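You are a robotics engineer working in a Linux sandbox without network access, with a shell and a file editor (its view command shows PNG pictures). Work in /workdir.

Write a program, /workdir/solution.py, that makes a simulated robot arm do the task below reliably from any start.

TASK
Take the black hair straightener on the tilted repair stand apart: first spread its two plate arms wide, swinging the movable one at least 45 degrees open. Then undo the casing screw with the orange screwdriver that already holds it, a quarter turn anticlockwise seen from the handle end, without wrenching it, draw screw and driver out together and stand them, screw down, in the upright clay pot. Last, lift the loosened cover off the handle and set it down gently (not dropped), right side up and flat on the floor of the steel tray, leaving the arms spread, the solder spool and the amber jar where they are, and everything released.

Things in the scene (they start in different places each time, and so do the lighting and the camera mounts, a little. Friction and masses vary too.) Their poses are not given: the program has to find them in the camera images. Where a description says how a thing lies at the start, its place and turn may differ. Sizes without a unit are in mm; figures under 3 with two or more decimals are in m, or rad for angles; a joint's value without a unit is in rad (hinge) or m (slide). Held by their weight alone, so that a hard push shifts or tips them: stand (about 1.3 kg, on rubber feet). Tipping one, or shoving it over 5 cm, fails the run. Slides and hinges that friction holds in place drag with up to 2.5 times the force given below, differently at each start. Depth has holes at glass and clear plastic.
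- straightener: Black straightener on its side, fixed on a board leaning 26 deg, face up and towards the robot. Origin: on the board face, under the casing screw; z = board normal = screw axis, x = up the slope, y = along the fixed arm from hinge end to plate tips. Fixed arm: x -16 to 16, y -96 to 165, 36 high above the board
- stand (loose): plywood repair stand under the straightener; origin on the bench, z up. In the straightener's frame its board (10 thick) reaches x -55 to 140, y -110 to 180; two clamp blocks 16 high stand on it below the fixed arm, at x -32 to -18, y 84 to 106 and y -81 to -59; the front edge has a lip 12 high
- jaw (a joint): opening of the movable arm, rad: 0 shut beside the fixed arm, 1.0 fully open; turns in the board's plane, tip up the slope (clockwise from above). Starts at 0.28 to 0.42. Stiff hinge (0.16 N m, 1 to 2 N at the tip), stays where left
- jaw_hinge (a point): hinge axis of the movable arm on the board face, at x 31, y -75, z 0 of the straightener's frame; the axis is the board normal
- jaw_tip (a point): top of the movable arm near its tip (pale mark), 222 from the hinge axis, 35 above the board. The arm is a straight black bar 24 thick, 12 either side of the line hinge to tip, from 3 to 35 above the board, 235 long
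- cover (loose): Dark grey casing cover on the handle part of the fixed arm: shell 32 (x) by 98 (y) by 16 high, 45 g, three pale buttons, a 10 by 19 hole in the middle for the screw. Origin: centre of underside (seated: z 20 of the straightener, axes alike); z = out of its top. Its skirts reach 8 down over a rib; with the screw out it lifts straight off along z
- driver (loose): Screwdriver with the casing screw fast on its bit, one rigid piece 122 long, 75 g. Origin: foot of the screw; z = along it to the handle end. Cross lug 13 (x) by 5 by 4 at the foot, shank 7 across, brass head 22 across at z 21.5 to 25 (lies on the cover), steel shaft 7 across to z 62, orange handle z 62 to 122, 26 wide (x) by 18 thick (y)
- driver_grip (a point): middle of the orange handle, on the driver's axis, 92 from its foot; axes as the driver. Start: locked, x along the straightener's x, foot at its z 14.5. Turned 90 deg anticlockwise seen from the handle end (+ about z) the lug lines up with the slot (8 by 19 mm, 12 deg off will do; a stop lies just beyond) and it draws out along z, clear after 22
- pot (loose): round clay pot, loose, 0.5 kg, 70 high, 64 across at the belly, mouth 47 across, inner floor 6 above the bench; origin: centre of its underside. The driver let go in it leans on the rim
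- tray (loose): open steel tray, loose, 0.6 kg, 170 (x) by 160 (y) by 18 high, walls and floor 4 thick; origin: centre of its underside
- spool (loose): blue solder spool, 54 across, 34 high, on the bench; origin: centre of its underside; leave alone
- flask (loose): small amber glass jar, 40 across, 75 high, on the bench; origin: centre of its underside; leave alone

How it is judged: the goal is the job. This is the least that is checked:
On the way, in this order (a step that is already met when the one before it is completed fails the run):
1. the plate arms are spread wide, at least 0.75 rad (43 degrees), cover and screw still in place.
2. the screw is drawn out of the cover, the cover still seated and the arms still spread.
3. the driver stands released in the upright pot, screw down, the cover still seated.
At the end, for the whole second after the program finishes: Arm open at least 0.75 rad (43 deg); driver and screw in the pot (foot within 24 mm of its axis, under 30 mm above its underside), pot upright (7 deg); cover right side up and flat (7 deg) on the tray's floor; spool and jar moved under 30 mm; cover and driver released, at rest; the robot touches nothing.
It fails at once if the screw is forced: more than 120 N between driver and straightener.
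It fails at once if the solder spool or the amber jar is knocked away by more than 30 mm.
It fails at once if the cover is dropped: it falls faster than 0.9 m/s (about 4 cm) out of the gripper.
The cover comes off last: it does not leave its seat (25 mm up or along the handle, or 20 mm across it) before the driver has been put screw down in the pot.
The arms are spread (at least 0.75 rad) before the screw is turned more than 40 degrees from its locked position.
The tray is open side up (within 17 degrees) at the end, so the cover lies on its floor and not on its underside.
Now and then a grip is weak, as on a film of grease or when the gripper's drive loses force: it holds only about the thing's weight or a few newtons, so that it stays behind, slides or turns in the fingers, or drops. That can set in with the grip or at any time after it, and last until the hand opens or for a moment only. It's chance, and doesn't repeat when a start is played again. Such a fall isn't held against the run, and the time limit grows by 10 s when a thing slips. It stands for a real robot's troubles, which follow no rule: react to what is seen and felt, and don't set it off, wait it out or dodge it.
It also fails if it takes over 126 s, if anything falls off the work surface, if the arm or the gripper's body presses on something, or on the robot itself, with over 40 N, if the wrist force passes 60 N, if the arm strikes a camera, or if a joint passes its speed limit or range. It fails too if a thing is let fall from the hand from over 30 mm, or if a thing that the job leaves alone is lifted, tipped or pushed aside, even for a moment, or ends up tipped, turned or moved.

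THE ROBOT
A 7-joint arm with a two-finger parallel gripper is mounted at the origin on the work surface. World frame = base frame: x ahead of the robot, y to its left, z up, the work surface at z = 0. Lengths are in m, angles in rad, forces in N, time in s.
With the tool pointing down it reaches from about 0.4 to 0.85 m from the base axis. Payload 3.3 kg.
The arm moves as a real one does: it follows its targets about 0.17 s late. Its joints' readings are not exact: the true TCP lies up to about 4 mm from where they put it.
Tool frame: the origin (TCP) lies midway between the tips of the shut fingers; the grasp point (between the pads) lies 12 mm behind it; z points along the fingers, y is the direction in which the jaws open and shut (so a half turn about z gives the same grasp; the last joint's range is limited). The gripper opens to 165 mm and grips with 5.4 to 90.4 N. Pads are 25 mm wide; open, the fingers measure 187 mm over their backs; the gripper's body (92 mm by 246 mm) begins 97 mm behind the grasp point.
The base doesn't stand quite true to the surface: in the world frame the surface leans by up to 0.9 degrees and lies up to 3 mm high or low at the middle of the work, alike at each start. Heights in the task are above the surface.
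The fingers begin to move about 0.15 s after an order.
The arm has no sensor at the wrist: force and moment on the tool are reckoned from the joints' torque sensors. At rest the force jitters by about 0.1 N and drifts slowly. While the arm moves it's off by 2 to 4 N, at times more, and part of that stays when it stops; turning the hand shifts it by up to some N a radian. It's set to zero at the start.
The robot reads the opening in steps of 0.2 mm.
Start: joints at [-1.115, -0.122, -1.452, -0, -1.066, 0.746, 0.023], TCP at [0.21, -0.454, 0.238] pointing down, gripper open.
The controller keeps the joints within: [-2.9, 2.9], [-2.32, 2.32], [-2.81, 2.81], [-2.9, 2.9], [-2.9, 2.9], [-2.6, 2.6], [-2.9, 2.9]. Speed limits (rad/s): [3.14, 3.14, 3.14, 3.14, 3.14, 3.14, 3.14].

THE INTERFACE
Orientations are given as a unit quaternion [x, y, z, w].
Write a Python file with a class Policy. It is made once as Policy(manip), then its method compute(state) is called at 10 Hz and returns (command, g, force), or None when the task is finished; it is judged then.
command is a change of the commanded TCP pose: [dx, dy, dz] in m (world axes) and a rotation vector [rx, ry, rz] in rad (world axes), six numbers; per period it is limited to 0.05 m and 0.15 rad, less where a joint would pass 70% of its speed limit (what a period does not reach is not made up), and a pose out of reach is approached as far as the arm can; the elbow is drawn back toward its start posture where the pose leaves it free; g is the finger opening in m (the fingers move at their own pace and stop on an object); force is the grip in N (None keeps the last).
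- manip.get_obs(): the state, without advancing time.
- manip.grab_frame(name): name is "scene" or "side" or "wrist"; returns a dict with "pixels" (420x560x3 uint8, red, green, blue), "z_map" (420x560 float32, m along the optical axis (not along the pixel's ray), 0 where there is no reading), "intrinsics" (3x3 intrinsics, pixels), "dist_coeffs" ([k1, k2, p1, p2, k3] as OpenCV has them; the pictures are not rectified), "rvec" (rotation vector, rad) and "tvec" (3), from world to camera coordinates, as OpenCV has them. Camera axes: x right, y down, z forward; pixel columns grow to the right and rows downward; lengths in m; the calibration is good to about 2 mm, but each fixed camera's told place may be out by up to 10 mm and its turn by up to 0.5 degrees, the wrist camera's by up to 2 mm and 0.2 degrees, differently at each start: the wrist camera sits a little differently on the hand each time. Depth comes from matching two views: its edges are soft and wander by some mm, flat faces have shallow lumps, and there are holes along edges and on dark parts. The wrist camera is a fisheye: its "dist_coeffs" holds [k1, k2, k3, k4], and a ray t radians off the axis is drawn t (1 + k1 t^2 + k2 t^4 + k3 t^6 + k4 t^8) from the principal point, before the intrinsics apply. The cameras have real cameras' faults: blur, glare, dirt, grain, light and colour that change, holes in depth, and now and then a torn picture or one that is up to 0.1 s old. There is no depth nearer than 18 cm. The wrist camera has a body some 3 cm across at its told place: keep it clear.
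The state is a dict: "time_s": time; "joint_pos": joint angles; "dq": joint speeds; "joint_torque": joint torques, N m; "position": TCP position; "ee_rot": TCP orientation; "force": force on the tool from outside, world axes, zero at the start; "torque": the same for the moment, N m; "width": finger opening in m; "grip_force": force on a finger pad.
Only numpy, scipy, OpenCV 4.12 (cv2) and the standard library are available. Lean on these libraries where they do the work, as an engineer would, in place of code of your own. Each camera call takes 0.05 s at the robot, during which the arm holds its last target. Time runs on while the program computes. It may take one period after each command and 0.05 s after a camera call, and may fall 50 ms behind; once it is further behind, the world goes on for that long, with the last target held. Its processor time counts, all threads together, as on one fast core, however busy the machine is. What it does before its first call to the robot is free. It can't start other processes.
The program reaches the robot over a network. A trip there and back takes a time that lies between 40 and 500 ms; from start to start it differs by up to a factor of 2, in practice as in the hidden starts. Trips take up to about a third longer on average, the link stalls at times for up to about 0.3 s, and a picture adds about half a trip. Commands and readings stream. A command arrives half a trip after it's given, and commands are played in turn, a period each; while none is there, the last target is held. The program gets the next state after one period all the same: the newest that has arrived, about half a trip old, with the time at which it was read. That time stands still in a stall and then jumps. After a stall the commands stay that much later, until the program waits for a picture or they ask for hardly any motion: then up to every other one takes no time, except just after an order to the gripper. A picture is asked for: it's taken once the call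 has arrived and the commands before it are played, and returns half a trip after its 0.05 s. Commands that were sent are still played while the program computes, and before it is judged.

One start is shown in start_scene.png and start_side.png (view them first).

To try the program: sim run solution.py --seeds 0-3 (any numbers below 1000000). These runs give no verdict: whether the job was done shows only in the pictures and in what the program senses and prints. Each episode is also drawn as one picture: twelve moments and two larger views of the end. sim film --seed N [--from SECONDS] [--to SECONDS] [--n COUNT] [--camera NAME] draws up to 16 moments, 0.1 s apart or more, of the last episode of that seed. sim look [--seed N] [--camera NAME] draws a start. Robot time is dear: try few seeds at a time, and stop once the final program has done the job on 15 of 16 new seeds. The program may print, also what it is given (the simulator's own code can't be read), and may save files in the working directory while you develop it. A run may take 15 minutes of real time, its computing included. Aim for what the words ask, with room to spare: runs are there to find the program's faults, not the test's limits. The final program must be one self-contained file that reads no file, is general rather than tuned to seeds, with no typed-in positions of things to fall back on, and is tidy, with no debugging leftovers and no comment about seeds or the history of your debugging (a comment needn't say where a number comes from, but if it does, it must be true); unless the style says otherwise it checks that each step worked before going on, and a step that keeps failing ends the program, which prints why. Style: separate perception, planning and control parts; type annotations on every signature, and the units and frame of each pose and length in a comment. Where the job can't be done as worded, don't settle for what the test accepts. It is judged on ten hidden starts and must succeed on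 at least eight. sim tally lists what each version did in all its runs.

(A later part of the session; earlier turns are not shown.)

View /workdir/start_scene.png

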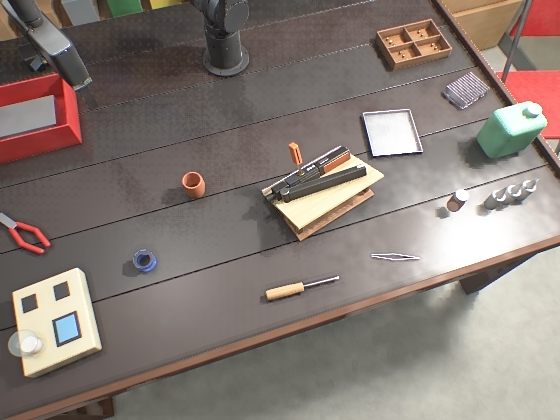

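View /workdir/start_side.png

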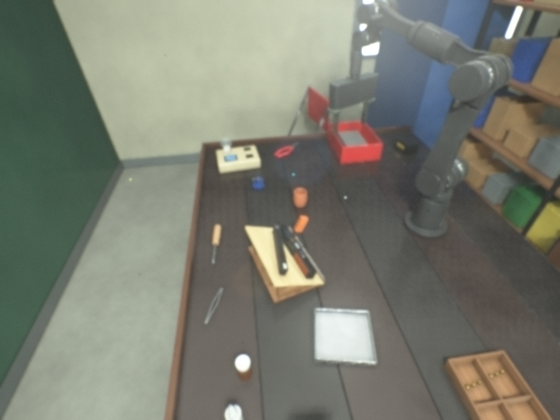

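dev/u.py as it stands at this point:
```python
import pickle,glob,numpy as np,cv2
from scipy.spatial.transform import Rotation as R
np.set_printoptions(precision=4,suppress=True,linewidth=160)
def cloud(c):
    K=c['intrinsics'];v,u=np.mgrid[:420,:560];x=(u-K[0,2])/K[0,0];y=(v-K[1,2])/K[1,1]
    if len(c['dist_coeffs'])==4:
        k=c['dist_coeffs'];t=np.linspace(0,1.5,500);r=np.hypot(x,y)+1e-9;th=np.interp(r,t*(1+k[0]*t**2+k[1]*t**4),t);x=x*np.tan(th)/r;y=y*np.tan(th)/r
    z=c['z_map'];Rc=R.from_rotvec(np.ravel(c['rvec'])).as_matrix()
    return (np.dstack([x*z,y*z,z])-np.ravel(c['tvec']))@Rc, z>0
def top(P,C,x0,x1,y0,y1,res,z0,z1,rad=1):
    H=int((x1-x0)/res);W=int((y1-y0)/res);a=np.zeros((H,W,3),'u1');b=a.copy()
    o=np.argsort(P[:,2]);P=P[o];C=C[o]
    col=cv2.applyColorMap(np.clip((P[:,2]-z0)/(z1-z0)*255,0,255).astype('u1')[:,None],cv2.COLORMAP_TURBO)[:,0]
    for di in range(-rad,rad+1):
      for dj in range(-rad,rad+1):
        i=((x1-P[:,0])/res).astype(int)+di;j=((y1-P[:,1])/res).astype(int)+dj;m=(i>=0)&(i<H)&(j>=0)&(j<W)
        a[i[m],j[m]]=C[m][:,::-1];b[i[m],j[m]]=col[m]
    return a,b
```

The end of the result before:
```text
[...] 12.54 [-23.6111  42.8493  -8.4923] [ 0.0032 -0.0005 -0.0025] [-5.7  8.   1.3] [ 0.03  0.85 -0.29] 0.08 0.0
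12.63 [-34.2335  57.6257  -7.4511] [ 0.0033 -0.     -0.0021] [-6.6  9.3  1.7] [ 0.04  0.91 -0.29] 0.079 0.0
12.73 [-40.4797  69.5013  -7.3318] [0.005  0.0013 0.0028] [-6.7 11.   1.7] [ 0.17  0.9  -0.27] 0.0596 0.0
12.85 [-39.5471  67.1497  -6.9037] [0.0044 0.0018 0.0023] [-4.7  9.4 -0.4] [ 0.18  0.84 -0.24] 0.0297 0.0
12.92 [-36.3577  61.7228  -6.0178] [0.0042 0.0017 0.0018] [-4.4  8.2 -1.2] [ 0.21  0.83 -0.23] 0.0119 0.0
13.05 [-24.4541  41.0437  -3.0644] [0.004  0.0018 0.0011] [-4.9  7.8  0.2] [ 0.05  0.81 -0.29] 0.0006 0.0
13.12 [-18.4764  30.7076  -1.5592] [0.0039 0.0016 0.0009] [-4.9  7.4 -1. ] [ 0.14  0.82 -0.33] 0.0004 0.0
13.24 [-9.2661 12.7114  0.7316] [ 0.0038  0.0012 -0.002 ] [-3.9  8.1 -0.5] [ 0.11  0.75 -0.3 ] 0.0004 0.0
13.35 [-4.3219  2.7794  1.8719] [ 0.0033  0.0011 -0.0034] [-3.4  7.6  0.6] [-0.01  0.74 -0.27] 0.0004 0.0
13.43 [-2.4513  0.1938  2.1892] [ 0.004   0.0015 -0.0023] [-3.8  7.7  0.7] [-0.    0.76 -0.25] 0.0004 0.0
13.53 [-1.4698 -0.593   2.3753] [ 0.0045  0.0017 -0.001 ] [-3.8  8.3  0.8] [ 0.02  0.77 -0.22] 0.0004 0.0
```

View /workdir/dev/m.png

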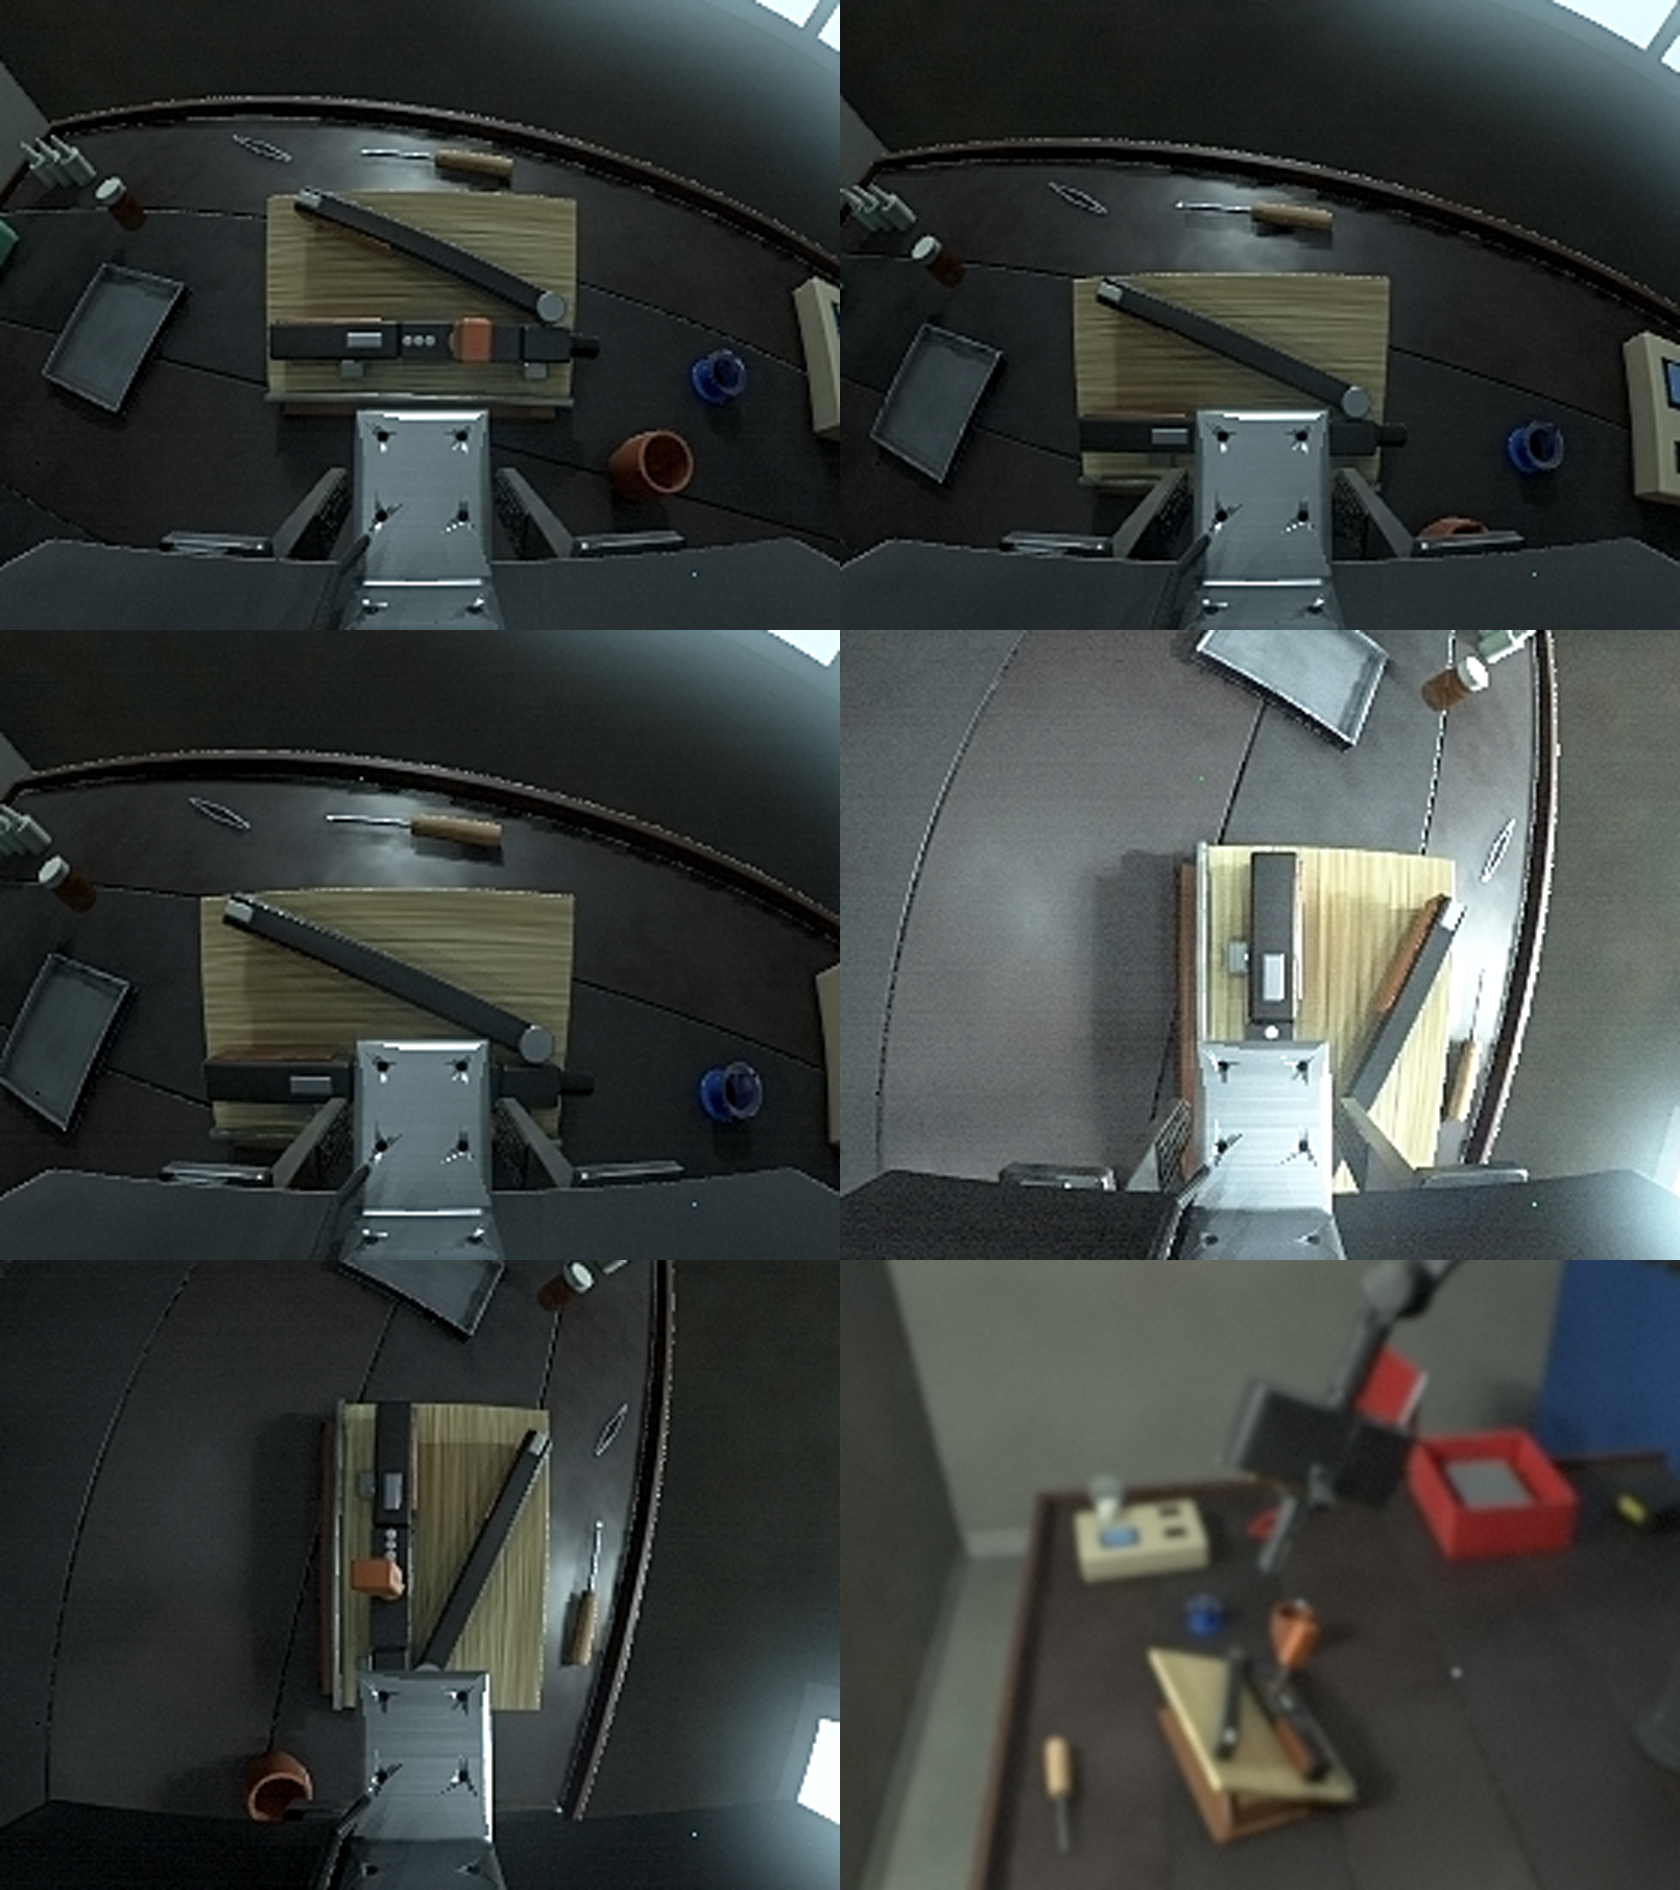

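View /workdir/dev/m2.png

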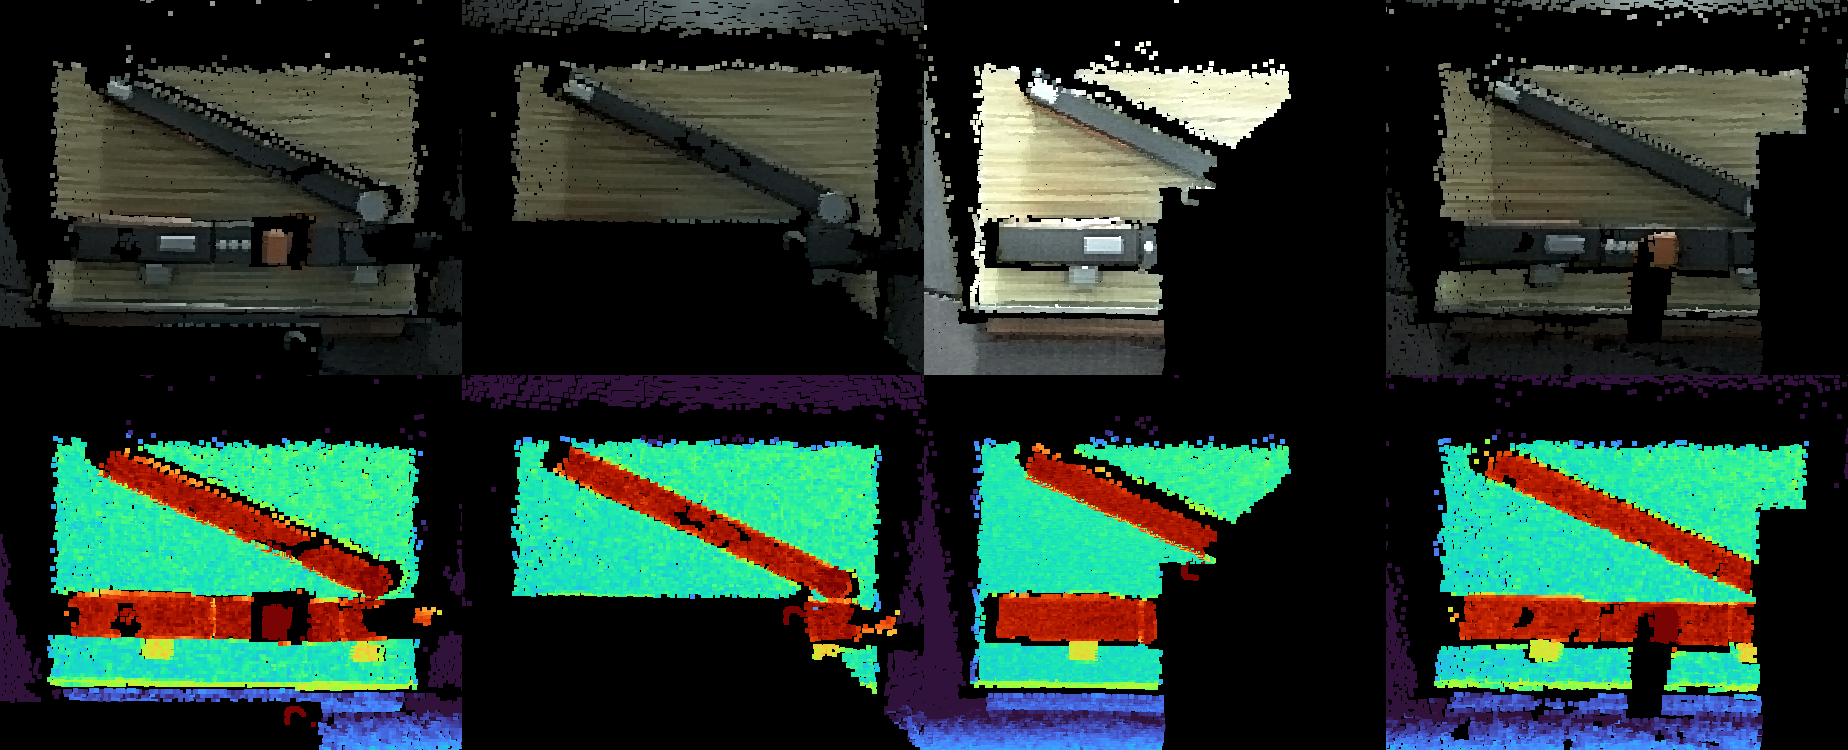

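```bash
cd /workdir/dev; cat > part0.py <<'E'
"""Take the hair straightener apart: spread its arms, put the screw in the pot and the cover in the tray.

The file has four parts: geometry, perception, planning and control.

Units are m, rad, N and s throughout.  Frames:
  world  the robot's base frame
  tool   origin at the TCP, z along the fingers, y along their travel, the camera on the -x side
  board  the straightener's frame: origin under the screw, z the board normal, x up the slope
  driver origin at the screw's foot, z towards the handle end, x across the handle's width
  cover  origin in the middle of its bounding box, y along it, z out of its top
"""
from __future__ import annotations

from dataclasses import dataclass
from typing import Any, Callable, Generator, Optional, Sequence, TypeVar

import cv2
import numpy as np
from scipy import ndimage
from scipy.optimize import least_squares
from scipy.spatial.transform import Rotation

Array = np.ndarray
T = TypeVar("T")
Command = tuple[Array, float, float]  # TCP change (m, rad; world axes), opening (m), grip (N)
Steps = Generator[Command, None, T]   # an action: yields one command a period, then returns a T

# ======================================================================================
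# Geometry
# ======================================================================================

UP = np.array([0.0, 0.0, 1.0])                  # world

BOARD_TILT = np.radians(26.0)                   # rad
BOARD_X = (-0.055, 0.140)                       # m, board frame
BOARD_Y = (-0.110, 0.180)                       # m, board frame
ARM_HALF_WIDTH = 0.016                          # m, fixed arm, along board x
ARM_TOP = 0.036                                 # m, board z of the fixed arm's and the cover's top
HINGE = np.array([0.031, -0.075, 0.0])          # m, board frame
JAW_TOP = 0.035                                 # m, board z
JAW_HALF_WIDTH = 0.012                          # m

DRIVER_SEAT = 0.0145                            # m, board z of the locked screw's foot
DRIVER_LENGTH = 0.122                           # m
HANDLE_MIDDLE = 0.092                           # m, driver z
HANDLE_SIZE = np.array([0.026, 0.018, 0.060])   # m, driver frame
SCREW_HEAD = 0.023                              # m, driver z
COVER_SIZE = np.array([0.032, 0.098, 0.024])    # m, cover frame, skirts included

POT_HEIGHT = 0.070                              # m
POT_RIM_RADIUS = 0.026                          # m, to the middle of the rim
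POT_FLOOR = 0.006                               # m above the bench
TRAY_SIZE = np.array([0.170, 0.160, 0.018])     # m, tray frame
TRAY_WALL = 0.004                               # m, walls and floor

CAMERA_ON_TOOL = np.array([-0.074, 0.0, -0.210])  # m, tool frame; only used to aim the camera
PAD_SETBACK = 0.012                             # m from the TCP back to the grasp point
PAD_HALF_WIDTH = 0.0125                         # m, along tool x
REACH = (0.30, 0.90)                            # m from the base axis: where things are looked for


@dataclass(frozen=True)
class Pose:
    """A frame within its parent frame (the world, unless said otherwise)."""

    rot: Array  # 3x3, columns are the frame's axes
    pos: Array  # m

    def apply(self, local: Array | Sequence[float]) -> Array:
        """Points (m) from this frame into the parent frame."""
        return np.asarray(local) @ self.rot.T + self.pos

    def local(self, points: Array) -> Array:
        """Points (m) from the parent frame into this frame."""
        return (points - self.pos) @ self.rot

    def slid(self, x: float = 0.0, y: float = 0.0, z: float = 0.0) -> Pose:
        """Moved along its own axes (m)."""
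        return Pose(self.rot, self.apply([x, y, z]))

    def raised(self, height: float) -> Pose:
        """Moved along the parent's z (m)."""
        return Pose(self.rot, self.pos + height * UP)

    def turned(self, axis: str, angle: float) -> Pose:
        """Turned about one of its own axes (rad)."""
        return Pose(self.rot @ turn(axis, angle), self.pos)

    def inverse(self) -> Pose:
        return Pose(self.rot.T, -self.pos @ self.rot)

    def __matmul__(self, other: Pose) -> Pose:
        return Pose(self.rot @ other.rot, self.apply(other.pos))


def turn(axis: str, angle: float) -> Array:
    """Rotation matrix for an angle (rad) about "x", "y" or "z"."""
    return Rotation.from_euler(axis, angle).as_matrix()


def rotation_between(start: Array, end: Array) -> Array:
    """Rotation vector (rad, parent axes) that takes one rotation matrix to another."""
    return Rotation.from_matrix(end @ start.T).as_rotvec()


def unit(vector: Array) -> Array:
    return vector / np.linalg.norm(vector)


def axes_from(z_axis: Array, x_hint: Array) -> Array:
    """Rotation matrix with the given z axis and its x axis as near to the hint as can be."""
    z = unit(z_axis)
    y = unit(np.cross(z, x_hint))
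    return np.column_stack([np.cross(y, z), y, z])


class StepFailed(Exception):
    """A step of the job did not work, retries included."""


E
cat > part1.py <<'E'
# ======================================================================================
# Perception
# ======================================================================================

class View:
    """One colour and depth picture, with its pixels as points (m, world)."""

    def __init__(self, frame: dict[str, Any], shift: Array) -> None:
        """shift: correction to the camera's told place (m, world)."""
        to_camera = Pose(cv2.Rodrigues(np.asarray(frame["rvec"], float))[0], np.ravel(frame["tvec"]))
        told = to_camera.inverse()
        self.camera = Pose(told.rot, told.pos + shift)  # world
        self.matrix = np.asarray(frame["intrinsics"], float)
        self.distortion = np.ravel(frame["dist_coeffs"]).astype(float)
        self.rgb = frame["pixels"].astype(np.float32)
        depth = frame["z_map"]
        self.points = self.camera.apply(self._rays(*depth.shape) * depth[..., None])
        distance = np.hypot(self.points[..., 0], self.points[..., 1])
        self.valid = ((depth > 0) & (distance > REACH[0]) & (distance < REACH[1])
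                      & (self.points[..., 0] > 0) & (np.abs(self.points[..., 2] - 0.085) < 0.125))

    def _rays(self, rows: int, columns: int) -> Array:
        """Each pixel's ray in the camera frame, scaled to z = 1."""
        v, u = np.mgrid[:rows, :columns].astype(float)
        flat = (np.dstack([u, v]) - self.matrix[:2, 2]) / np.diag(self.matrix)[:2]
        if len(self.distortion) == 4:
            angles = np.linspace(0.0, 1.5, 400)
            drawn = angles * np.polyval([*self.distortion[::-1], 1.0], angles ** 2)
            radius = np.hypot(flat[..., 0], flat[..., 1]) + 1e-9
            flat *= (np.tan(np.interp(radius, drawn, angles)) / radius)[..., None]
        elif self.distortion.any():
            pixels = np.dstack([u, v]).reshape(-1, 1, 2)
            flat = cv2.undistortPoints(pixels, self.matrix, self.distortion).reshape(flat.shape)
        return np.dstack([flat, np.ones((rows, columns))])

    def pixels_of(self, points: Array) -> Array:
        """Column and row at which points (m, world) are drawn."""
        local = self.camera.local(points).reshape(-1, 1, 3)
        project = cv2.fisheye.projectPoints if len(self.distortion) == 4 else cv2.projectPoints
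        pixels = project(local, np.zeros(3), np.zeros(3), self.matrix, self.distortion)[0]
        return pixels.reshape(*points.shape[:-1], 2).astype(np.float32)

    def colours_at(self, grid: Array) -> Array:
        """The colours seen towards a rows x columns grid of points (m, world)."""
        return cv2.remap(self.rgb, self.pixels_of(grid), None, cv2.INTER_LINEAR)

    def cloud(self) -> Array:
        """The points (m, world) in the working area."""
        return self.points[self.valid]


def densest(values: Array, window: float) -> tuple[float, int]:
    """Mean and count of the values in the fullest window of the given width."""
    ordered = np.sort(values)
    counts = np.searchsorted(ordered, ordered + window) - np.arange(len(ordered))
    first = int(np.argmax(counts))
    return float(ordered[first:first + counts[first]].mean()), int(counts[first])


def level_on(frame: Pose, points: Array) -> Pose:
    """The frame (world) tilted and lifted onto the main plane of points (m, in that frame)."""
    design = np.column_stack([points[:, :2], np.ones(len(points))])
    plane = np.array([0.0, 0.0, densest(points[:, 2], 0.010)[0]])
    for tolerance in (0.012, 0.006, 0.004, 0.003):  # m
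        near = np.abs(points[:, 2] - design @ plane) < tolerance
        plane = np.linalg.lstsq(design[near], points[near, 2], rcond=None)[0]
    normal = np.array([-plane[0], -plane[1], 1.0])
    return frame @ Pose(axes_from(normal, np.array([1.0, 0.0, 0.0])), plane[2] * UP)


def find_bench(view: View, around: Optional[Array] = None) -> Optional[Pose]:
    """A frame (world) on the work surface: all of it, or the part around a point (m, world)."""
    frame = Pose(np.eye(3), np.zeros(3) if around is None else around * [1, 1, 0])
    points = frame.local(view.cloud())
    points = points[np.abs(points[:, 2]) < 0.035]
    if around is not None:
        points = points[np.hypot(points[:, 0], points[:, 1]) < 0.28]
    return level_on(frame, points[::3]) if len(points) > 600 else None


def blobs(mask: Array, least: int) -> list[Array]:
    """Masks of the connected patches that have at least so many pixels, largest first."""
    joined = cv2.morphologyEx(mask.astype(np.uint8), cv2.MORPH_CLOSE, np.ones((3, 3), np.uint8))
    labels = cv2.connectedComponents(joined)[1] * mask
    sizes = np.bincount(labels.ravel())
    return [labels == i for i in np.argsort(-sizes) if i > 0 and sizes[i] >= least]


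def redness(rgb: Array) -> Array:
    """About 0 for grey and wood, 0.3 and more for orange and clay, whatever the brightness."""
    return (rgb[..., 0] - np.maximum(rgb[..., 1], rgb[..., 2])) / (rgb[..., 0] + 10.0)


def spot_board(view: View, bench: Pose) -> Optional[Pose]:
    """Rough board frame (world): the raised patch that holds a leaning plane of the board's size."""
    height = bench.local(view.points)[..., 2]
    for blob in blobs(view.valid & (height > 0.025), 500):
        points = view.points[blob]
        rots = [turn("z", yaw) @ turn("y", -BOARD_TILT) for yaw in np.radians(np.arange(-80, 81))]
        rot = max(rots, key=lambda r: densest(points @ r[:, 2], 0.005)[1])
        local = points @ rot
        level = densest(local[:, 2], 0.005)[0]
        face = local[np.abs(local[:, 2] - level) < 0.004]
        low, high = np.percentile(face, [1, 99], axis=0)
        if len(face) > 0.15 * len(points) and abs(high[1] - low[1] - np.ptp(BOARD_Y)) < 0.04:
            origin = [high[0] - BOARD_X[1], (low[1] + high[1]) / 2 - np.mean(BOARD_Y), level]
            return Pose(rot, rot @ origin)
    return None


def edge_offsets(view: View, frame: Pose, points: Array, normals: Array) -> Array:
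    """How far (m) along its normal the colour edge lies from each point (m, in the frame)."""
    steps = np.linspace(-0.010, 0.010, 81)  # m
    strips = view.colours_at(frame.apply(points[:, None] + steps[:, None] * normals[:, None]))
    slope = np.linalg.norm(ndimage.gaussian_filter1d(strips, 5.0, axis=1, order=1), axis=2)
    return steps[np.argmax(slope, axis=1)]


def board_outline() -> tuple[Array, Array]:
    """Points (m, board frame) where the wood ends in a view from above, and normals off the wood."""
    edges = [((BOARD_X[1], -0.100, 0), (BOARD_X[1], 0.170, 0), (1, 0, 0)),
             ((-0.040, BOARD_Y[0], 0), (0.130, BOARD_Y[0], 0), (0, -1, 0)),
             ((-0.040, BOARD_Y[1], 0), (0.130, BOARD_Y[1], 0), (0, 1, 0)),
             ((-ARM_HALF_WIDTH, -0.050, ARM_TOP), (-ARM_HALF_WIDTH, 0.150, ARM_TOP), (1, 0, 0)),
             ((ARM_HALF_WIDTH, -0.040, ARM_TOP), (ARM_HALF_WIDTH, 0.055, ARM_TOP), (-1, 0, 0))]
    lines = [np.linspace(a, b, int(np.linalg.norm(np.subtract(a, b)) / 0.003)) for a, b, _ in edges]
    normals = [np.tile(edge[2], (len(line), 1)) for line, edge in zip(lines, edges)]
    return np.vstack(lines), np.vstack(normals).astype(float)


def measure_board(view: View, rough: Pose) -> Optional[Pose]:
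    """Board frame (world) from a close view: its plane from depth, the rest from colour edges."""
    cloud = view.cloud()
    local = rough.local(cloud)
    middle = np.array([np.mean(BOARD_X), np.mean(BOARD_Y), 0.0])
    near = np.all(np.abs(local - middle) < [0.125, 0.175, 0.025], axis=1)
    if near.sum() < 1500:
        return None
    board = level_on(rough, local[near])
    face = board.local(cloud[near])
    low, high = np.percentile(face[np.abs(face[:, 2]) < 0.003], [1, 99], axis=0)
    board = board.slid(high[0] + 0.002 - BOARD_X[1], (low[1] + high[1]) / 2 - middle[1])

    # Unknowns: shift in x and y, turn about z, and how far the bright wood bleeds over its edges.
    points, normals = board_outline()
    design = np.column_stack([normals[:, :2], np.cross(points, normals)[:, 2], np.ones(len(points))])
    for _ in range(3):
        offsets = edge_offsets(view, board, points, normals)
        fit = least_squares(lambda p: design @ p - offsets, np.zeros(4), lambda p: design,
                            loss="cauchy", f_scale=0.0008, x_scale=[0.001, 0.001, 0.01, 0.001])
        board = board.slid(fit.x[0], fit.x[1]).turned("z", fit.x[2])
    return board if np.mean(np.abs(fit.fun) < 0.0015) > 0.45 else None


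def measure_jaw(view: View, board: Pose) -> Optional[float]:
    """Opening of the movable arm (rad)."""
    local = board.local(view.cloud()) - HINGE
    radius, angle = np.hypot(local[:, 0], local[:, 1]), np.arctan2(local[:, 0], local[:, 1])
    top = ((np.abs(local[:, 2] - JAW_TOP) < 0.006) & (radius > 0.10) & (radius < 0.23)
           & (angle > 0.0) & (angle < 1.2))
    if top.sum() < 30:
        return None
    rough = densest(angle[top], 0.15)[0]
    return float(np.median(angle[top & (np.abs(angle - rough) * radius < 0.020)]))


def measure_handle_end(view: View, board: Pose) -> Optional[Pose]:
    """Frame (world; axes as the driver's, to a half turn) on the end of a handle that stands over the screw hole."""
    local = board.local(view.points[view.valid & (redness(view.rgb) > 0.12)])
    local = local[(np.hypot(local[:, 0], local[:, 1]) < 0.045) & (local[:, 2] > 0.115)]
    if len(local) < 12:
        return None
    level = densest(local[:, 2], 0.005)[0]
    centre = np.median(local[np.abs(local[:, 2] - level) < 0.005], axis=0)
    steps = np.linspace(-0.025, 0.025, 101)  # m
    grid = centre + np.dstack([*np.meshgrid(steps, steps), np.zeros((101, 101))])
    colours = view.colours_at(board.apply(grid))
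    orange = colours[..., 0] - colours[..., 1]
    patches = blobs(orange > 0.5 * np.median(orange[40:61, 40:61]), 800)
    if not patches:
        return None
    outline = grid[patches[0]]
    across = np.linalg.svd(outline - outline.mean(axis=0), full_matrices=False)[2][0]
    angle = (np.arctan2(across[1], across[0]) + np.pi / 4) % np.pi - np.pi / 4
    return board.slid(*outline.mean(axis=0)).turned("z", angle)


def spot_pot(view: View, bench: Pose) -> Optional[Array]:
    """Rough centre of the pot's underside (m, world): the reddest patch of its height and width."""
    local = bench.local(view.points)
    found = []
    for blob in blobs(view.valid & (local[..., 2] > 0.030), 40):
        points = local[blob]
        top = np.percentile(points[:, 2], 95)
        low, high = np.percentile(points[points[:, 2] > top - 0.020, :2], [4, 96], axis=0)
        red = float(redness(view.rgb[blob].mean(axis=0)))
        if abs(top - POT_HEIGHT) < 0.018 and np.all(np.abs(high - low - 0.052) < 0.022) and red > 0.12:
            found.append((red, bench.apply([*(low + high) / 2, 0.0])))
    return max(found, key=lambda f: f[0])[1] if found else None


def measure_pot(view: View, rough: Array) -> Optional[Pose]:
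    """Frame (world) in the centre of the pot's underside, from a close view of its rim."""
    bench = find_bench(view, rough)
    if bench is None:
        return None
    local = bench.local(view.cloud())
    rim = local[(np.hypot(local[:, 0], local[:, 1]) < 0.058) & (np.abs(local[:, 2] - POT_HEIGHT) < 0.009), :2]
    if len(rim) < 20:
        return None
    fit = least_squares(lambda c: np.linalg.norm(rim - c, axis=1) - POT_RIM_RADIUS, rim.mean(axis=0),
                        loss="soft_l1", f_scale=0.002, x_scale=0.001)
    return bench.slid(*fit.x) if np.median(np.abs(fit.fun)) < 0.004 else None


def match_tray(view: View, bench: Pose, span: float, cell: float) -> Optional[Pose]:
    """Tray frame (world): the best match to its rim within span (m) of the bench frame's origin.

    The search runs on a height map of the given cell size (m).  All four walls must stand above
    what lies on both sides of them.
    """
    local = bench.local(view.cloud())
    local = local[np.all(np.abs(local[:, :2]) < span, axis=1)]
    corner = local[:, :2].min(axis=0)
    index = tuple(np.round((local[:, :2] - corner) / cell).astype(int).T)
    total, count = np.zeros((2, index[0].max() + 1, index[1].max() + 1), np.float32)
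    np.add.at(total, index, local[:, 2])
    np.add.at(count, index, 1.0)
    height = cv2.GaussianBlur(total, (0, 0), 0.8) / (cv2.GaussianBlur(count, (0, 0), 0.8) + 1e-3)
    tall = cv2.blur((height > 0.03).astype(np.float32), (int(0.15 / cell),) * 2) > 0.05
    height = np.clip(height, -0.01, 0.02)

    margin = int(0.14 / cell)
    steps = cell * np.arange(-margin, margin + 1)
    grid = np.dstack(np.meshgrid(steps, steps, indexing="ij"))
    half = (TRAY_SIZE[:2] - TRAY_WALL) / 2
    best_score, best = 0.0012, None  # m: the least that the weakest wall must stand out
    for yaw in np.radians(np.arange(0, 180, 4)):
        score = np.full(height.shape, np.inf, np.float32)
        for wall in range(4):
            spun = grid @ turn("z", yaw + wall * np.pi / 2)[:2, :2]
            along = np.abs(spun[..., 1]) < half.min() - 0.015
            inner, crest, outer = (along * np.exp(-((spun[..., 0] - half[wall % 2] - shift) / 0.004) ** 2)
                                   for shift in (-0.016, 0.0, 0.016))
            for side in (inner, outer):
                kernel = (crest / crest.sum() - side / side.sum()).astype(np.float32)
                score = np.minimum(score, cv2.filter2D(height, -1, kernel, borderType=cv2.BORDER_CONSTANT))
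        score[tall] = 0.0
        peak = np.unravel_index(np.argmax(score), score.shape)
        if score[peak] > best_score:
            best_score, best = score[peak], bench.slid(*(corner + cell * np.array(peak))).turned("z", yaw)
    print('tray score', best_score)  #DBG
    return best


E
cat part0.py part1.py > per.py; cat > a3.py <<'E'
from u import *
from per import *
import time
cv2.setNumThreads(1)
c,Rs,o,fr,log=pickle.load(open(glob.glob('s1_*')[0],'rb'))
Z=np.zeros(3);ref=None
for i in [0,1,2,4,5]:
    t=time.time();v=View(fr[i][0],Z);b=measure_board(v,Pose(Rs,o));t=time.time()-t
    if b is None: print(i,None);continue
    ref=ref or b;h=measure_handle_end(v,b)
    print(i,round(t,3),ref.local(b.pos)*1e3,rotation_between(ref.rot,b.rot)@ref.rot,measure_jaw(v,b),h and (b.local(h.pos)*1e3,rotation_between(b.rot,h.rot)@b.rot))
    be=find_bench(v,b.pos);print('   bench',be.pos,be.rot[:,2],be.local(b.pos),np.degrees(np.arccos(be.rot[:,2]@b.rot[:,2])))
for f in glob.glob('s0_*'):
    d=pickle.load(open(f,'rb'))
    for n in['scene','scene2','side']:
        t=time.time();v=View(d[n],Z);be=find_bench(v);b=spot_board(v,be);p=spot_pot(v,be);t1=time.time();tr=match_tray(v,be,1,.005)
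        print(n,b and b.pos,p,tr and tr.pos,t1-t,time.time()-t1)
E
python3 a3.py
```

```text
0 0.119 [0. 0. 0.] [0. 0. 0.] 0.4094459160111502 (array([ -0.7699,   1.3391, 137.0533]), array([0.    , 0.    , 0.0039]))
   bench [ 0.5915 -0.0959  0.0003] [-0.0164 -0.0029  0.9999] [0.0008 0.0001 0.0509] 25.779607027951773
1 0.102 [ 0.8302  1.0996 -0.3865] [-0.0014 -0.0013 -0.0041] 0.4147938260988024 None
   bench [ 0.5921 -0.0946 -0.0003] [-0.0166 -0.0041  0.9999] [0.0009 0.0002 0.0515] 25.823487445877195
2 0.078 [ 0.9595  1.1966 -0.1113] [ 0.0005 -0.0018 -0.0061] 0.4114466604828581 None
   bench [ 0.5921 -0.0945  0.0002] [-0.0152 -0.0044  0.9999] [0.0008 0.0002 0.0514] 25.92930542359854
4 None
5 0.058 [-2.8611  0.1325 -0.5279] [-0.0035  0.0016 -0.0187] 0.41989878976072786 (array([  1.6429,  -2.5428, 136.7029]), array([-0.    , -0.    , -0.1971]))
   bench [ 0.5892 -0.0963 -0.001 ] [-0.015  -0.0004  0.9999] [0.0008 0.     0.0504] 25.803821989681307
tray score 0.002796906
scene [ 0.5909 -0.0939  0.0395] [ 0.5254 -0.2951 -0.014 ] [ 0.5249  0.3321 -0.0091] 0.10835671424865723 1.9044935703277588
tray score 0.0030289679
scene2 [ 0.5906 -0.0944  0.0391] [ 0.5274 -0.2962 -0.0141] [ 0.5299  0.3277 -0.0092] 0.10233354568481445 1.8860397338867188
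tray score 0.002120224
side [ 0.5822 -0.0926  0.0418] None [ 0.53    0.3152 -0.0091] 0.07690095901489258 1.691145896911621
tray score 0.002751396
scene [ 0.5679 -0.0451  0.0438] [ 0.4317  0.3312 -0.0046] [ 0.585  -0.3114 -0.0101] 0.09576964378356934 1.7478280067443848
tray score 0.002022746
scene2 [ 0.5693 -0.0469  0.0446] [ 0.4311  0.3319 -0.0044] [ 0.59   -0.3115 -0.01  ] 0.08436274528503418 1.7081058025360107
tray score 0.0012
side [ 0.5819 -0.0379  0.0421] [ 0.4464  0.3302 -0.0079] None 0.06677007675170898 1.800525426864624
```

```bash
cd /workdir/dev; cat > a4.py <<'E'
from u import *
from per import *
import per
c,Rs,o,fr,log=pickle.load(open(glob.glob('s1_*')[0],'rb'))
Z=np.zeros(3);ims=[]
ref=measure_board(View(fr[0][0],Z),Pose(Rs,o))
for i in [0,1,4,5]:
    v=View(fr[i][0],Z);board=ref
    points, normals = board_outline()
    design = np.column_stack([normals[:, :2], np.cross(points, normals)[:, 2], np.ones(len(points))])
    for _ in range(3):
        offsets = edge_offsets(v, board, points, normals)
        fit = least_squares(lambda p: design @ p - offsets, np.zeros(4), lambda p: design,loss="cauchy", f_scale=0.0008, x_scale=[0.001, 0.001, 0.01, 0.001])
        board = board.slid(fit.x[0], fit.x[1]).turned("z", fit.x[2])
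    print(i,ref.local(board.pos)*1e3,rotation_between(ref.rot,board.rot)@ref.rot,fit.x[3],np.mean(abs(fit.fun)<.0015))
    X,Y=np.meshgrid(np.arange(.17,-.08,-.0004),np.arange(.2,-.14,-.0004),indexing='ij')
    im=v.colours_at(board.apply(np.dstack([X,Y,0*X])));im=np.clip(im*200/np.percentile(im,97),0,255).astype('u1')[...,::-1].copy()
    for p,n,e in zip(points,normals,offsets):
        cv2.circle(im,(int((.2-p[1])/.0004),int((.17-p[0])/.0004)),1,(0,255,0));p=p+n*e
        cv2.circle(im,(int((.2-p[1])/.0004),int((.17-p[0])/.0004)),1,(0,0,255))
    ims.append(im)
cv2.imwrite('m.png',np.vstack([np.hstack(ims[:2]),np.hstack(ims[2:])]))
E
python3 a4.py
```

View /workdir/dev/m.png

```text
0 [-0.0518  0.0408  0.    ] [ 0.      0.     -0.0005] -0.0001256005774887494 0.6153846153846154
1 [0.99   1.0083 0.    ] [ 0.     -0.     -0.0044] 9.673633899795762e-05 0.6889632107023411
4 [-1.8697 -1.8983 -0.    ] [ 0.     -0.     -0.0026] 0.0006787116903729293 0.5652173913043478
5 [-2.7017  0.1596  0.    ] [-0.      0.     -0.0219] -0.00011478137895630988 0.6321070234113713
```

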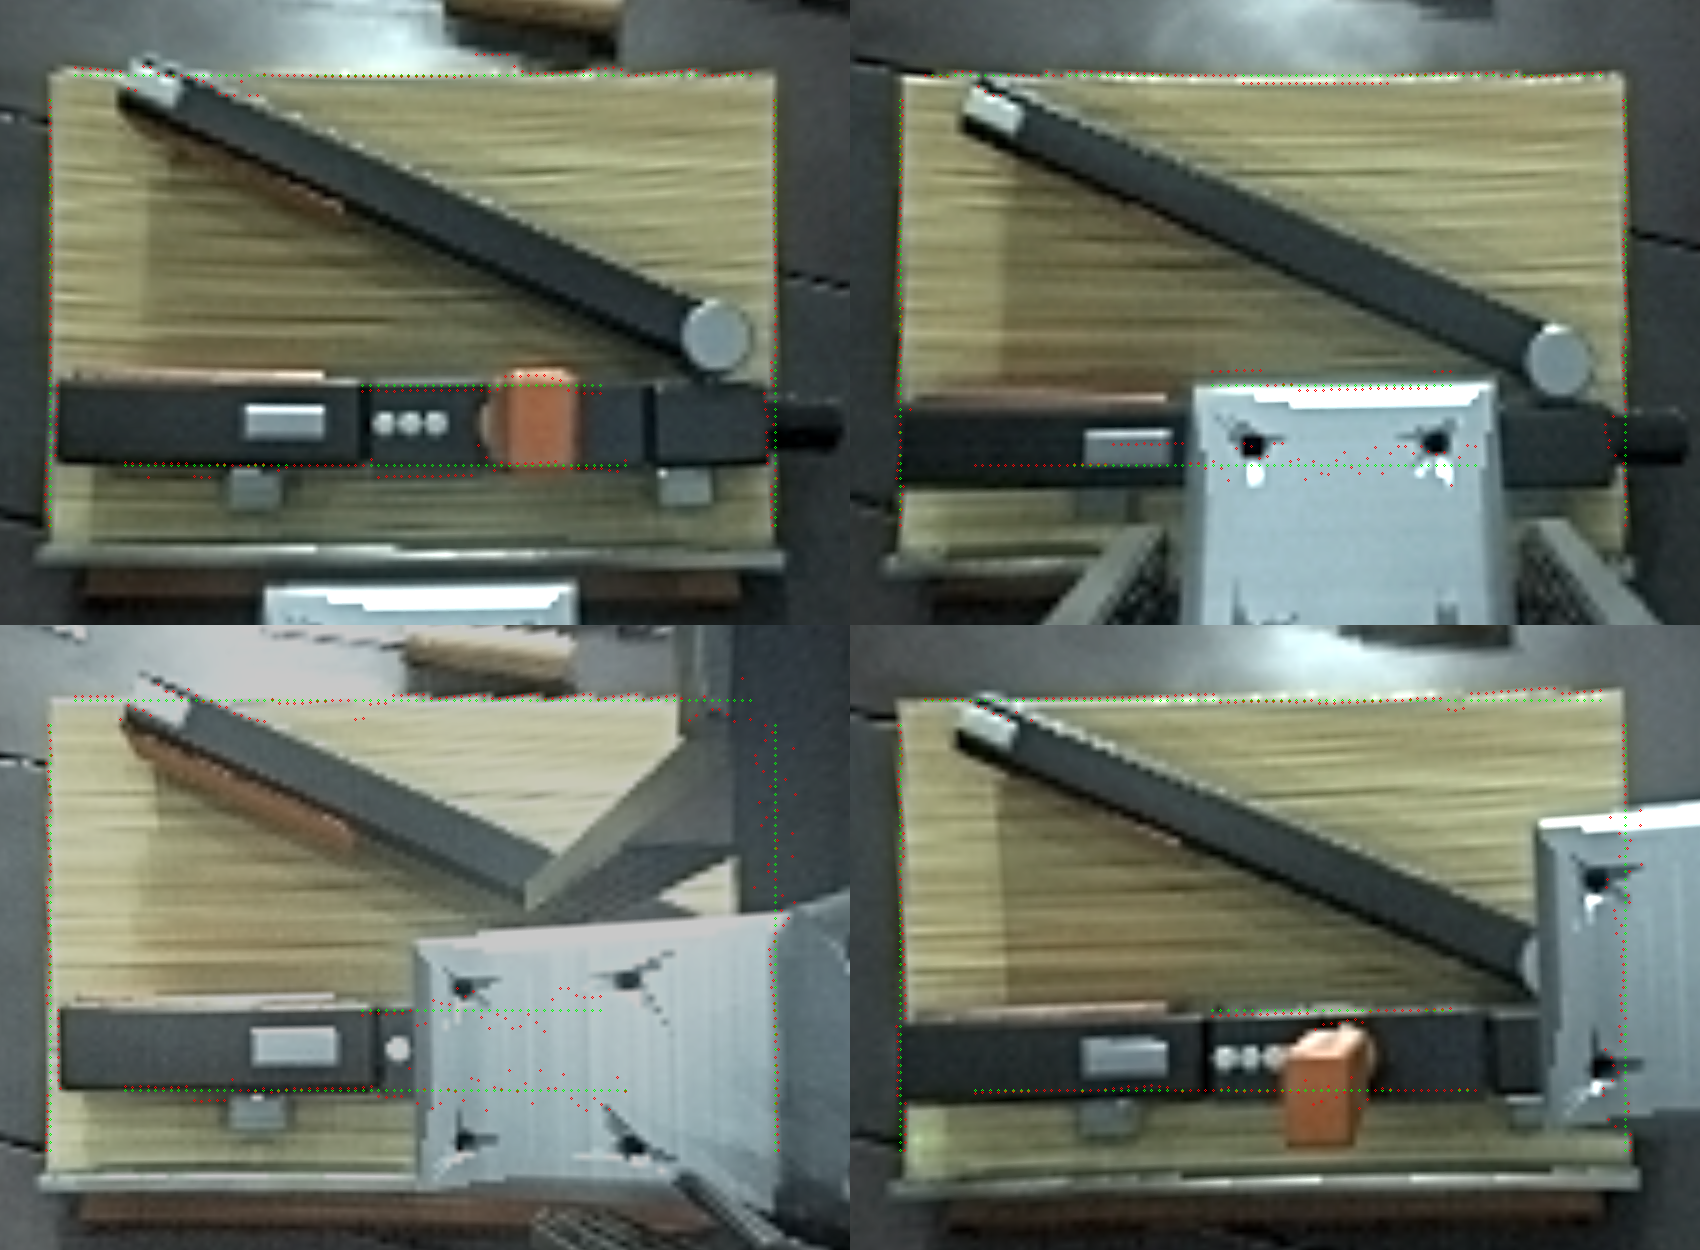

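```bash
cd /workdir/dev; python3 - <<'E'
s=open('part1.py').read()
s=s[:s.index('def match_tray')]
s=s.replace('''    points, normals = board_outline()
    design''','''    points, normals = board_outline()
    seen = view.camera.local(board.apply(points))
    clear = seen[:, 1] < HAND_HIDES * seen[:, 2]
    points, normals = points[clear], normals[clear]
    design''')
s=s.replace('''class View:''','''HAND_HIDES = -0.11  # the hand covers the wrist picture where y / z (camera frame) exceeds this


class View:''')
s+='''def height_map(points: Array, span: float, cell: float) -> Array:
    """Mean z (m) of points on a square grid: rows along y, columns along x, from -span to span (m)."""
    points = points[np.all(np.abs(points[:, :2]) < span, axis=1)]
    size = 2 * round(span / cell) + 1
    index = tuple(np.round(points[:, 1::-1] / cell).astype(int).T + size // 2)
    total, count = np.zeros((2, size, size), np.float32)
    np.add.at(total, index, points[:, 2])
    np.add.at(count, index, 1.0)
    return cv2.GaussianBlur(total, (0, 0), 0.8) / (cv2.GaussianBlur(count, (0, 0), 0.8) + 1e-3)


def match_tray(view: View, bench: Pose, span: float) -> list[tuple[float, Pose]]:
    """The three likeliest trays within span (m) of the bench frame's origin, best first.

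    Each is given as how far its weakest wall stands out (m) and its frame (world, to a quarter turn).
    """
    cell = 0.004  # m
    height = height_map(bench.local(view.cloud()), span, cell)
    side = round((TRAY_SIZE[:2].mean() - TRAY_WALL) / cell)
    tall = cv2.blur((height > 0.04).astype(np.float32), (side, side)) > 0.03
    height = np.clip(height, -0.01, 0.02)
    middle = len(height) // 2
    yaws = np.arange(0.0, 90.0, 4.0)  # degrees
    scores = []
    for yaw in yaws:
        spin = cv2.getRotationMatrix2D((middle, middle), yaw, 1.0)
        spun = cv2.warpAffine(height, spin, height.shape)
        walls = []
        for axis, box in enumerate([(side - 7, 3), (3, side - 7)]):
            line = cv2.blur(spun, box)
            ridge = line - np.maximum(np.roll(line, 5, axis), np.roll(line, -5, axis))
            walls += [np.roll(ridge, side // 2, axis), np.roll(ridge, -(side // 2), axis)]
        scores.append(cv2.warpAffine(np.min(walls, axis=0), cv2.invertAffineTransform(spin), height.shape))
    best = np.where(tall, -1.0, np.max(scores, axis=0))
    found = []
    for _ in range(3):
        _, score, _, (column, row) = cv2.minMaxLoc(best)
        yaw = np.radians(yaws[np.argmax([s[row, column] for s in scores])])
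        found.append((score, bench.slid(cell * (column - middle), cell * (row - middle)).turned("z", yaw)))
        cv2.circle(best, (column, row), side // 2, -1.0, cv2.FILLED)
    return found


def measure_tray(view: View, rough: Array) -> Optional[Pose]:
    """Frame (world) in the middle of the tray's floor, from a close view."""
    bench = find_bench(view, rough)
    if bench is None:
        return None
    score, tray = match_tray(view, bench, 0.20)[0]
    return tray.slid(z=TRAY_WALL) if score > 0.0012 else None


'''
open('part1.py','w').write(s)
E
cat > fk.py <<'E'
from u import *
from scipy.optimize import least_squares
c,Rs,o,fr,log=pickle.load(open(glob.glob('s1_*')[0],'rb'))
import itertools
Q=np.array([l[0]['joint_pos'] for l in log]);P=np.array([l[0]['position'] for l in log]);E=R.from_quat([l[0]['ee_rot'] for l in log])
res=[]
for sg in itertools.product([1,-1],repeat=6):
    sg=(1,)+sg;r=R.identity(len(Q));rs=[]
    for a,s,q in zip('zyyzyyz',sg,Q.T): r=r*R.from_euler(a,s*q);rs.append(r)
    d=r.inv()*E;res.append(((d*d.mean().inv()).magnitude().max(),sg,d.mean().as_rotvec(),rs))
res.sort(key=lambda r:r[0]);print([r[:3] for r in res[:3]])
rs=res[0][3];A=np.concatenate([r.as_matrix() for r in rs],2).reshape(-1,21)
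w=np.linalg.lstsq(A,P.ravel(),rcond=1e-6)[0];print(w.reshape(7,3),abs(A@w-P.ravel()).max())
E
python3 fk.py
```

```text
[(np.float64(8.986354645588271e-16), (1, 1, -1, 1, -1, 1, 1), array([-0.,  0., -0.])), (np.float64(0.35845475027497015), (1, -1, 1, -1, -1, 1, -1), array([-0.0612,  3.0049, -0.1288])), (np.float64(0.5392933703389273), (1, 1, 1, -1, 1, -1, 1), array([-0.1191,  0.1679,  0.1842]))]
[[ 0.      0.0031  0.2372]
 [-0.      0.0031  0.368 ]
 [-0.      0.0031  0.233 ]
 [ 0.     -0.007   0.2329]
 [ 0.     -0.007   0.136 ]
 [ 0.     -0.007   0.1877]
 [ 0.     -0.      0.1877]] 1.5543122344752192e-15
```

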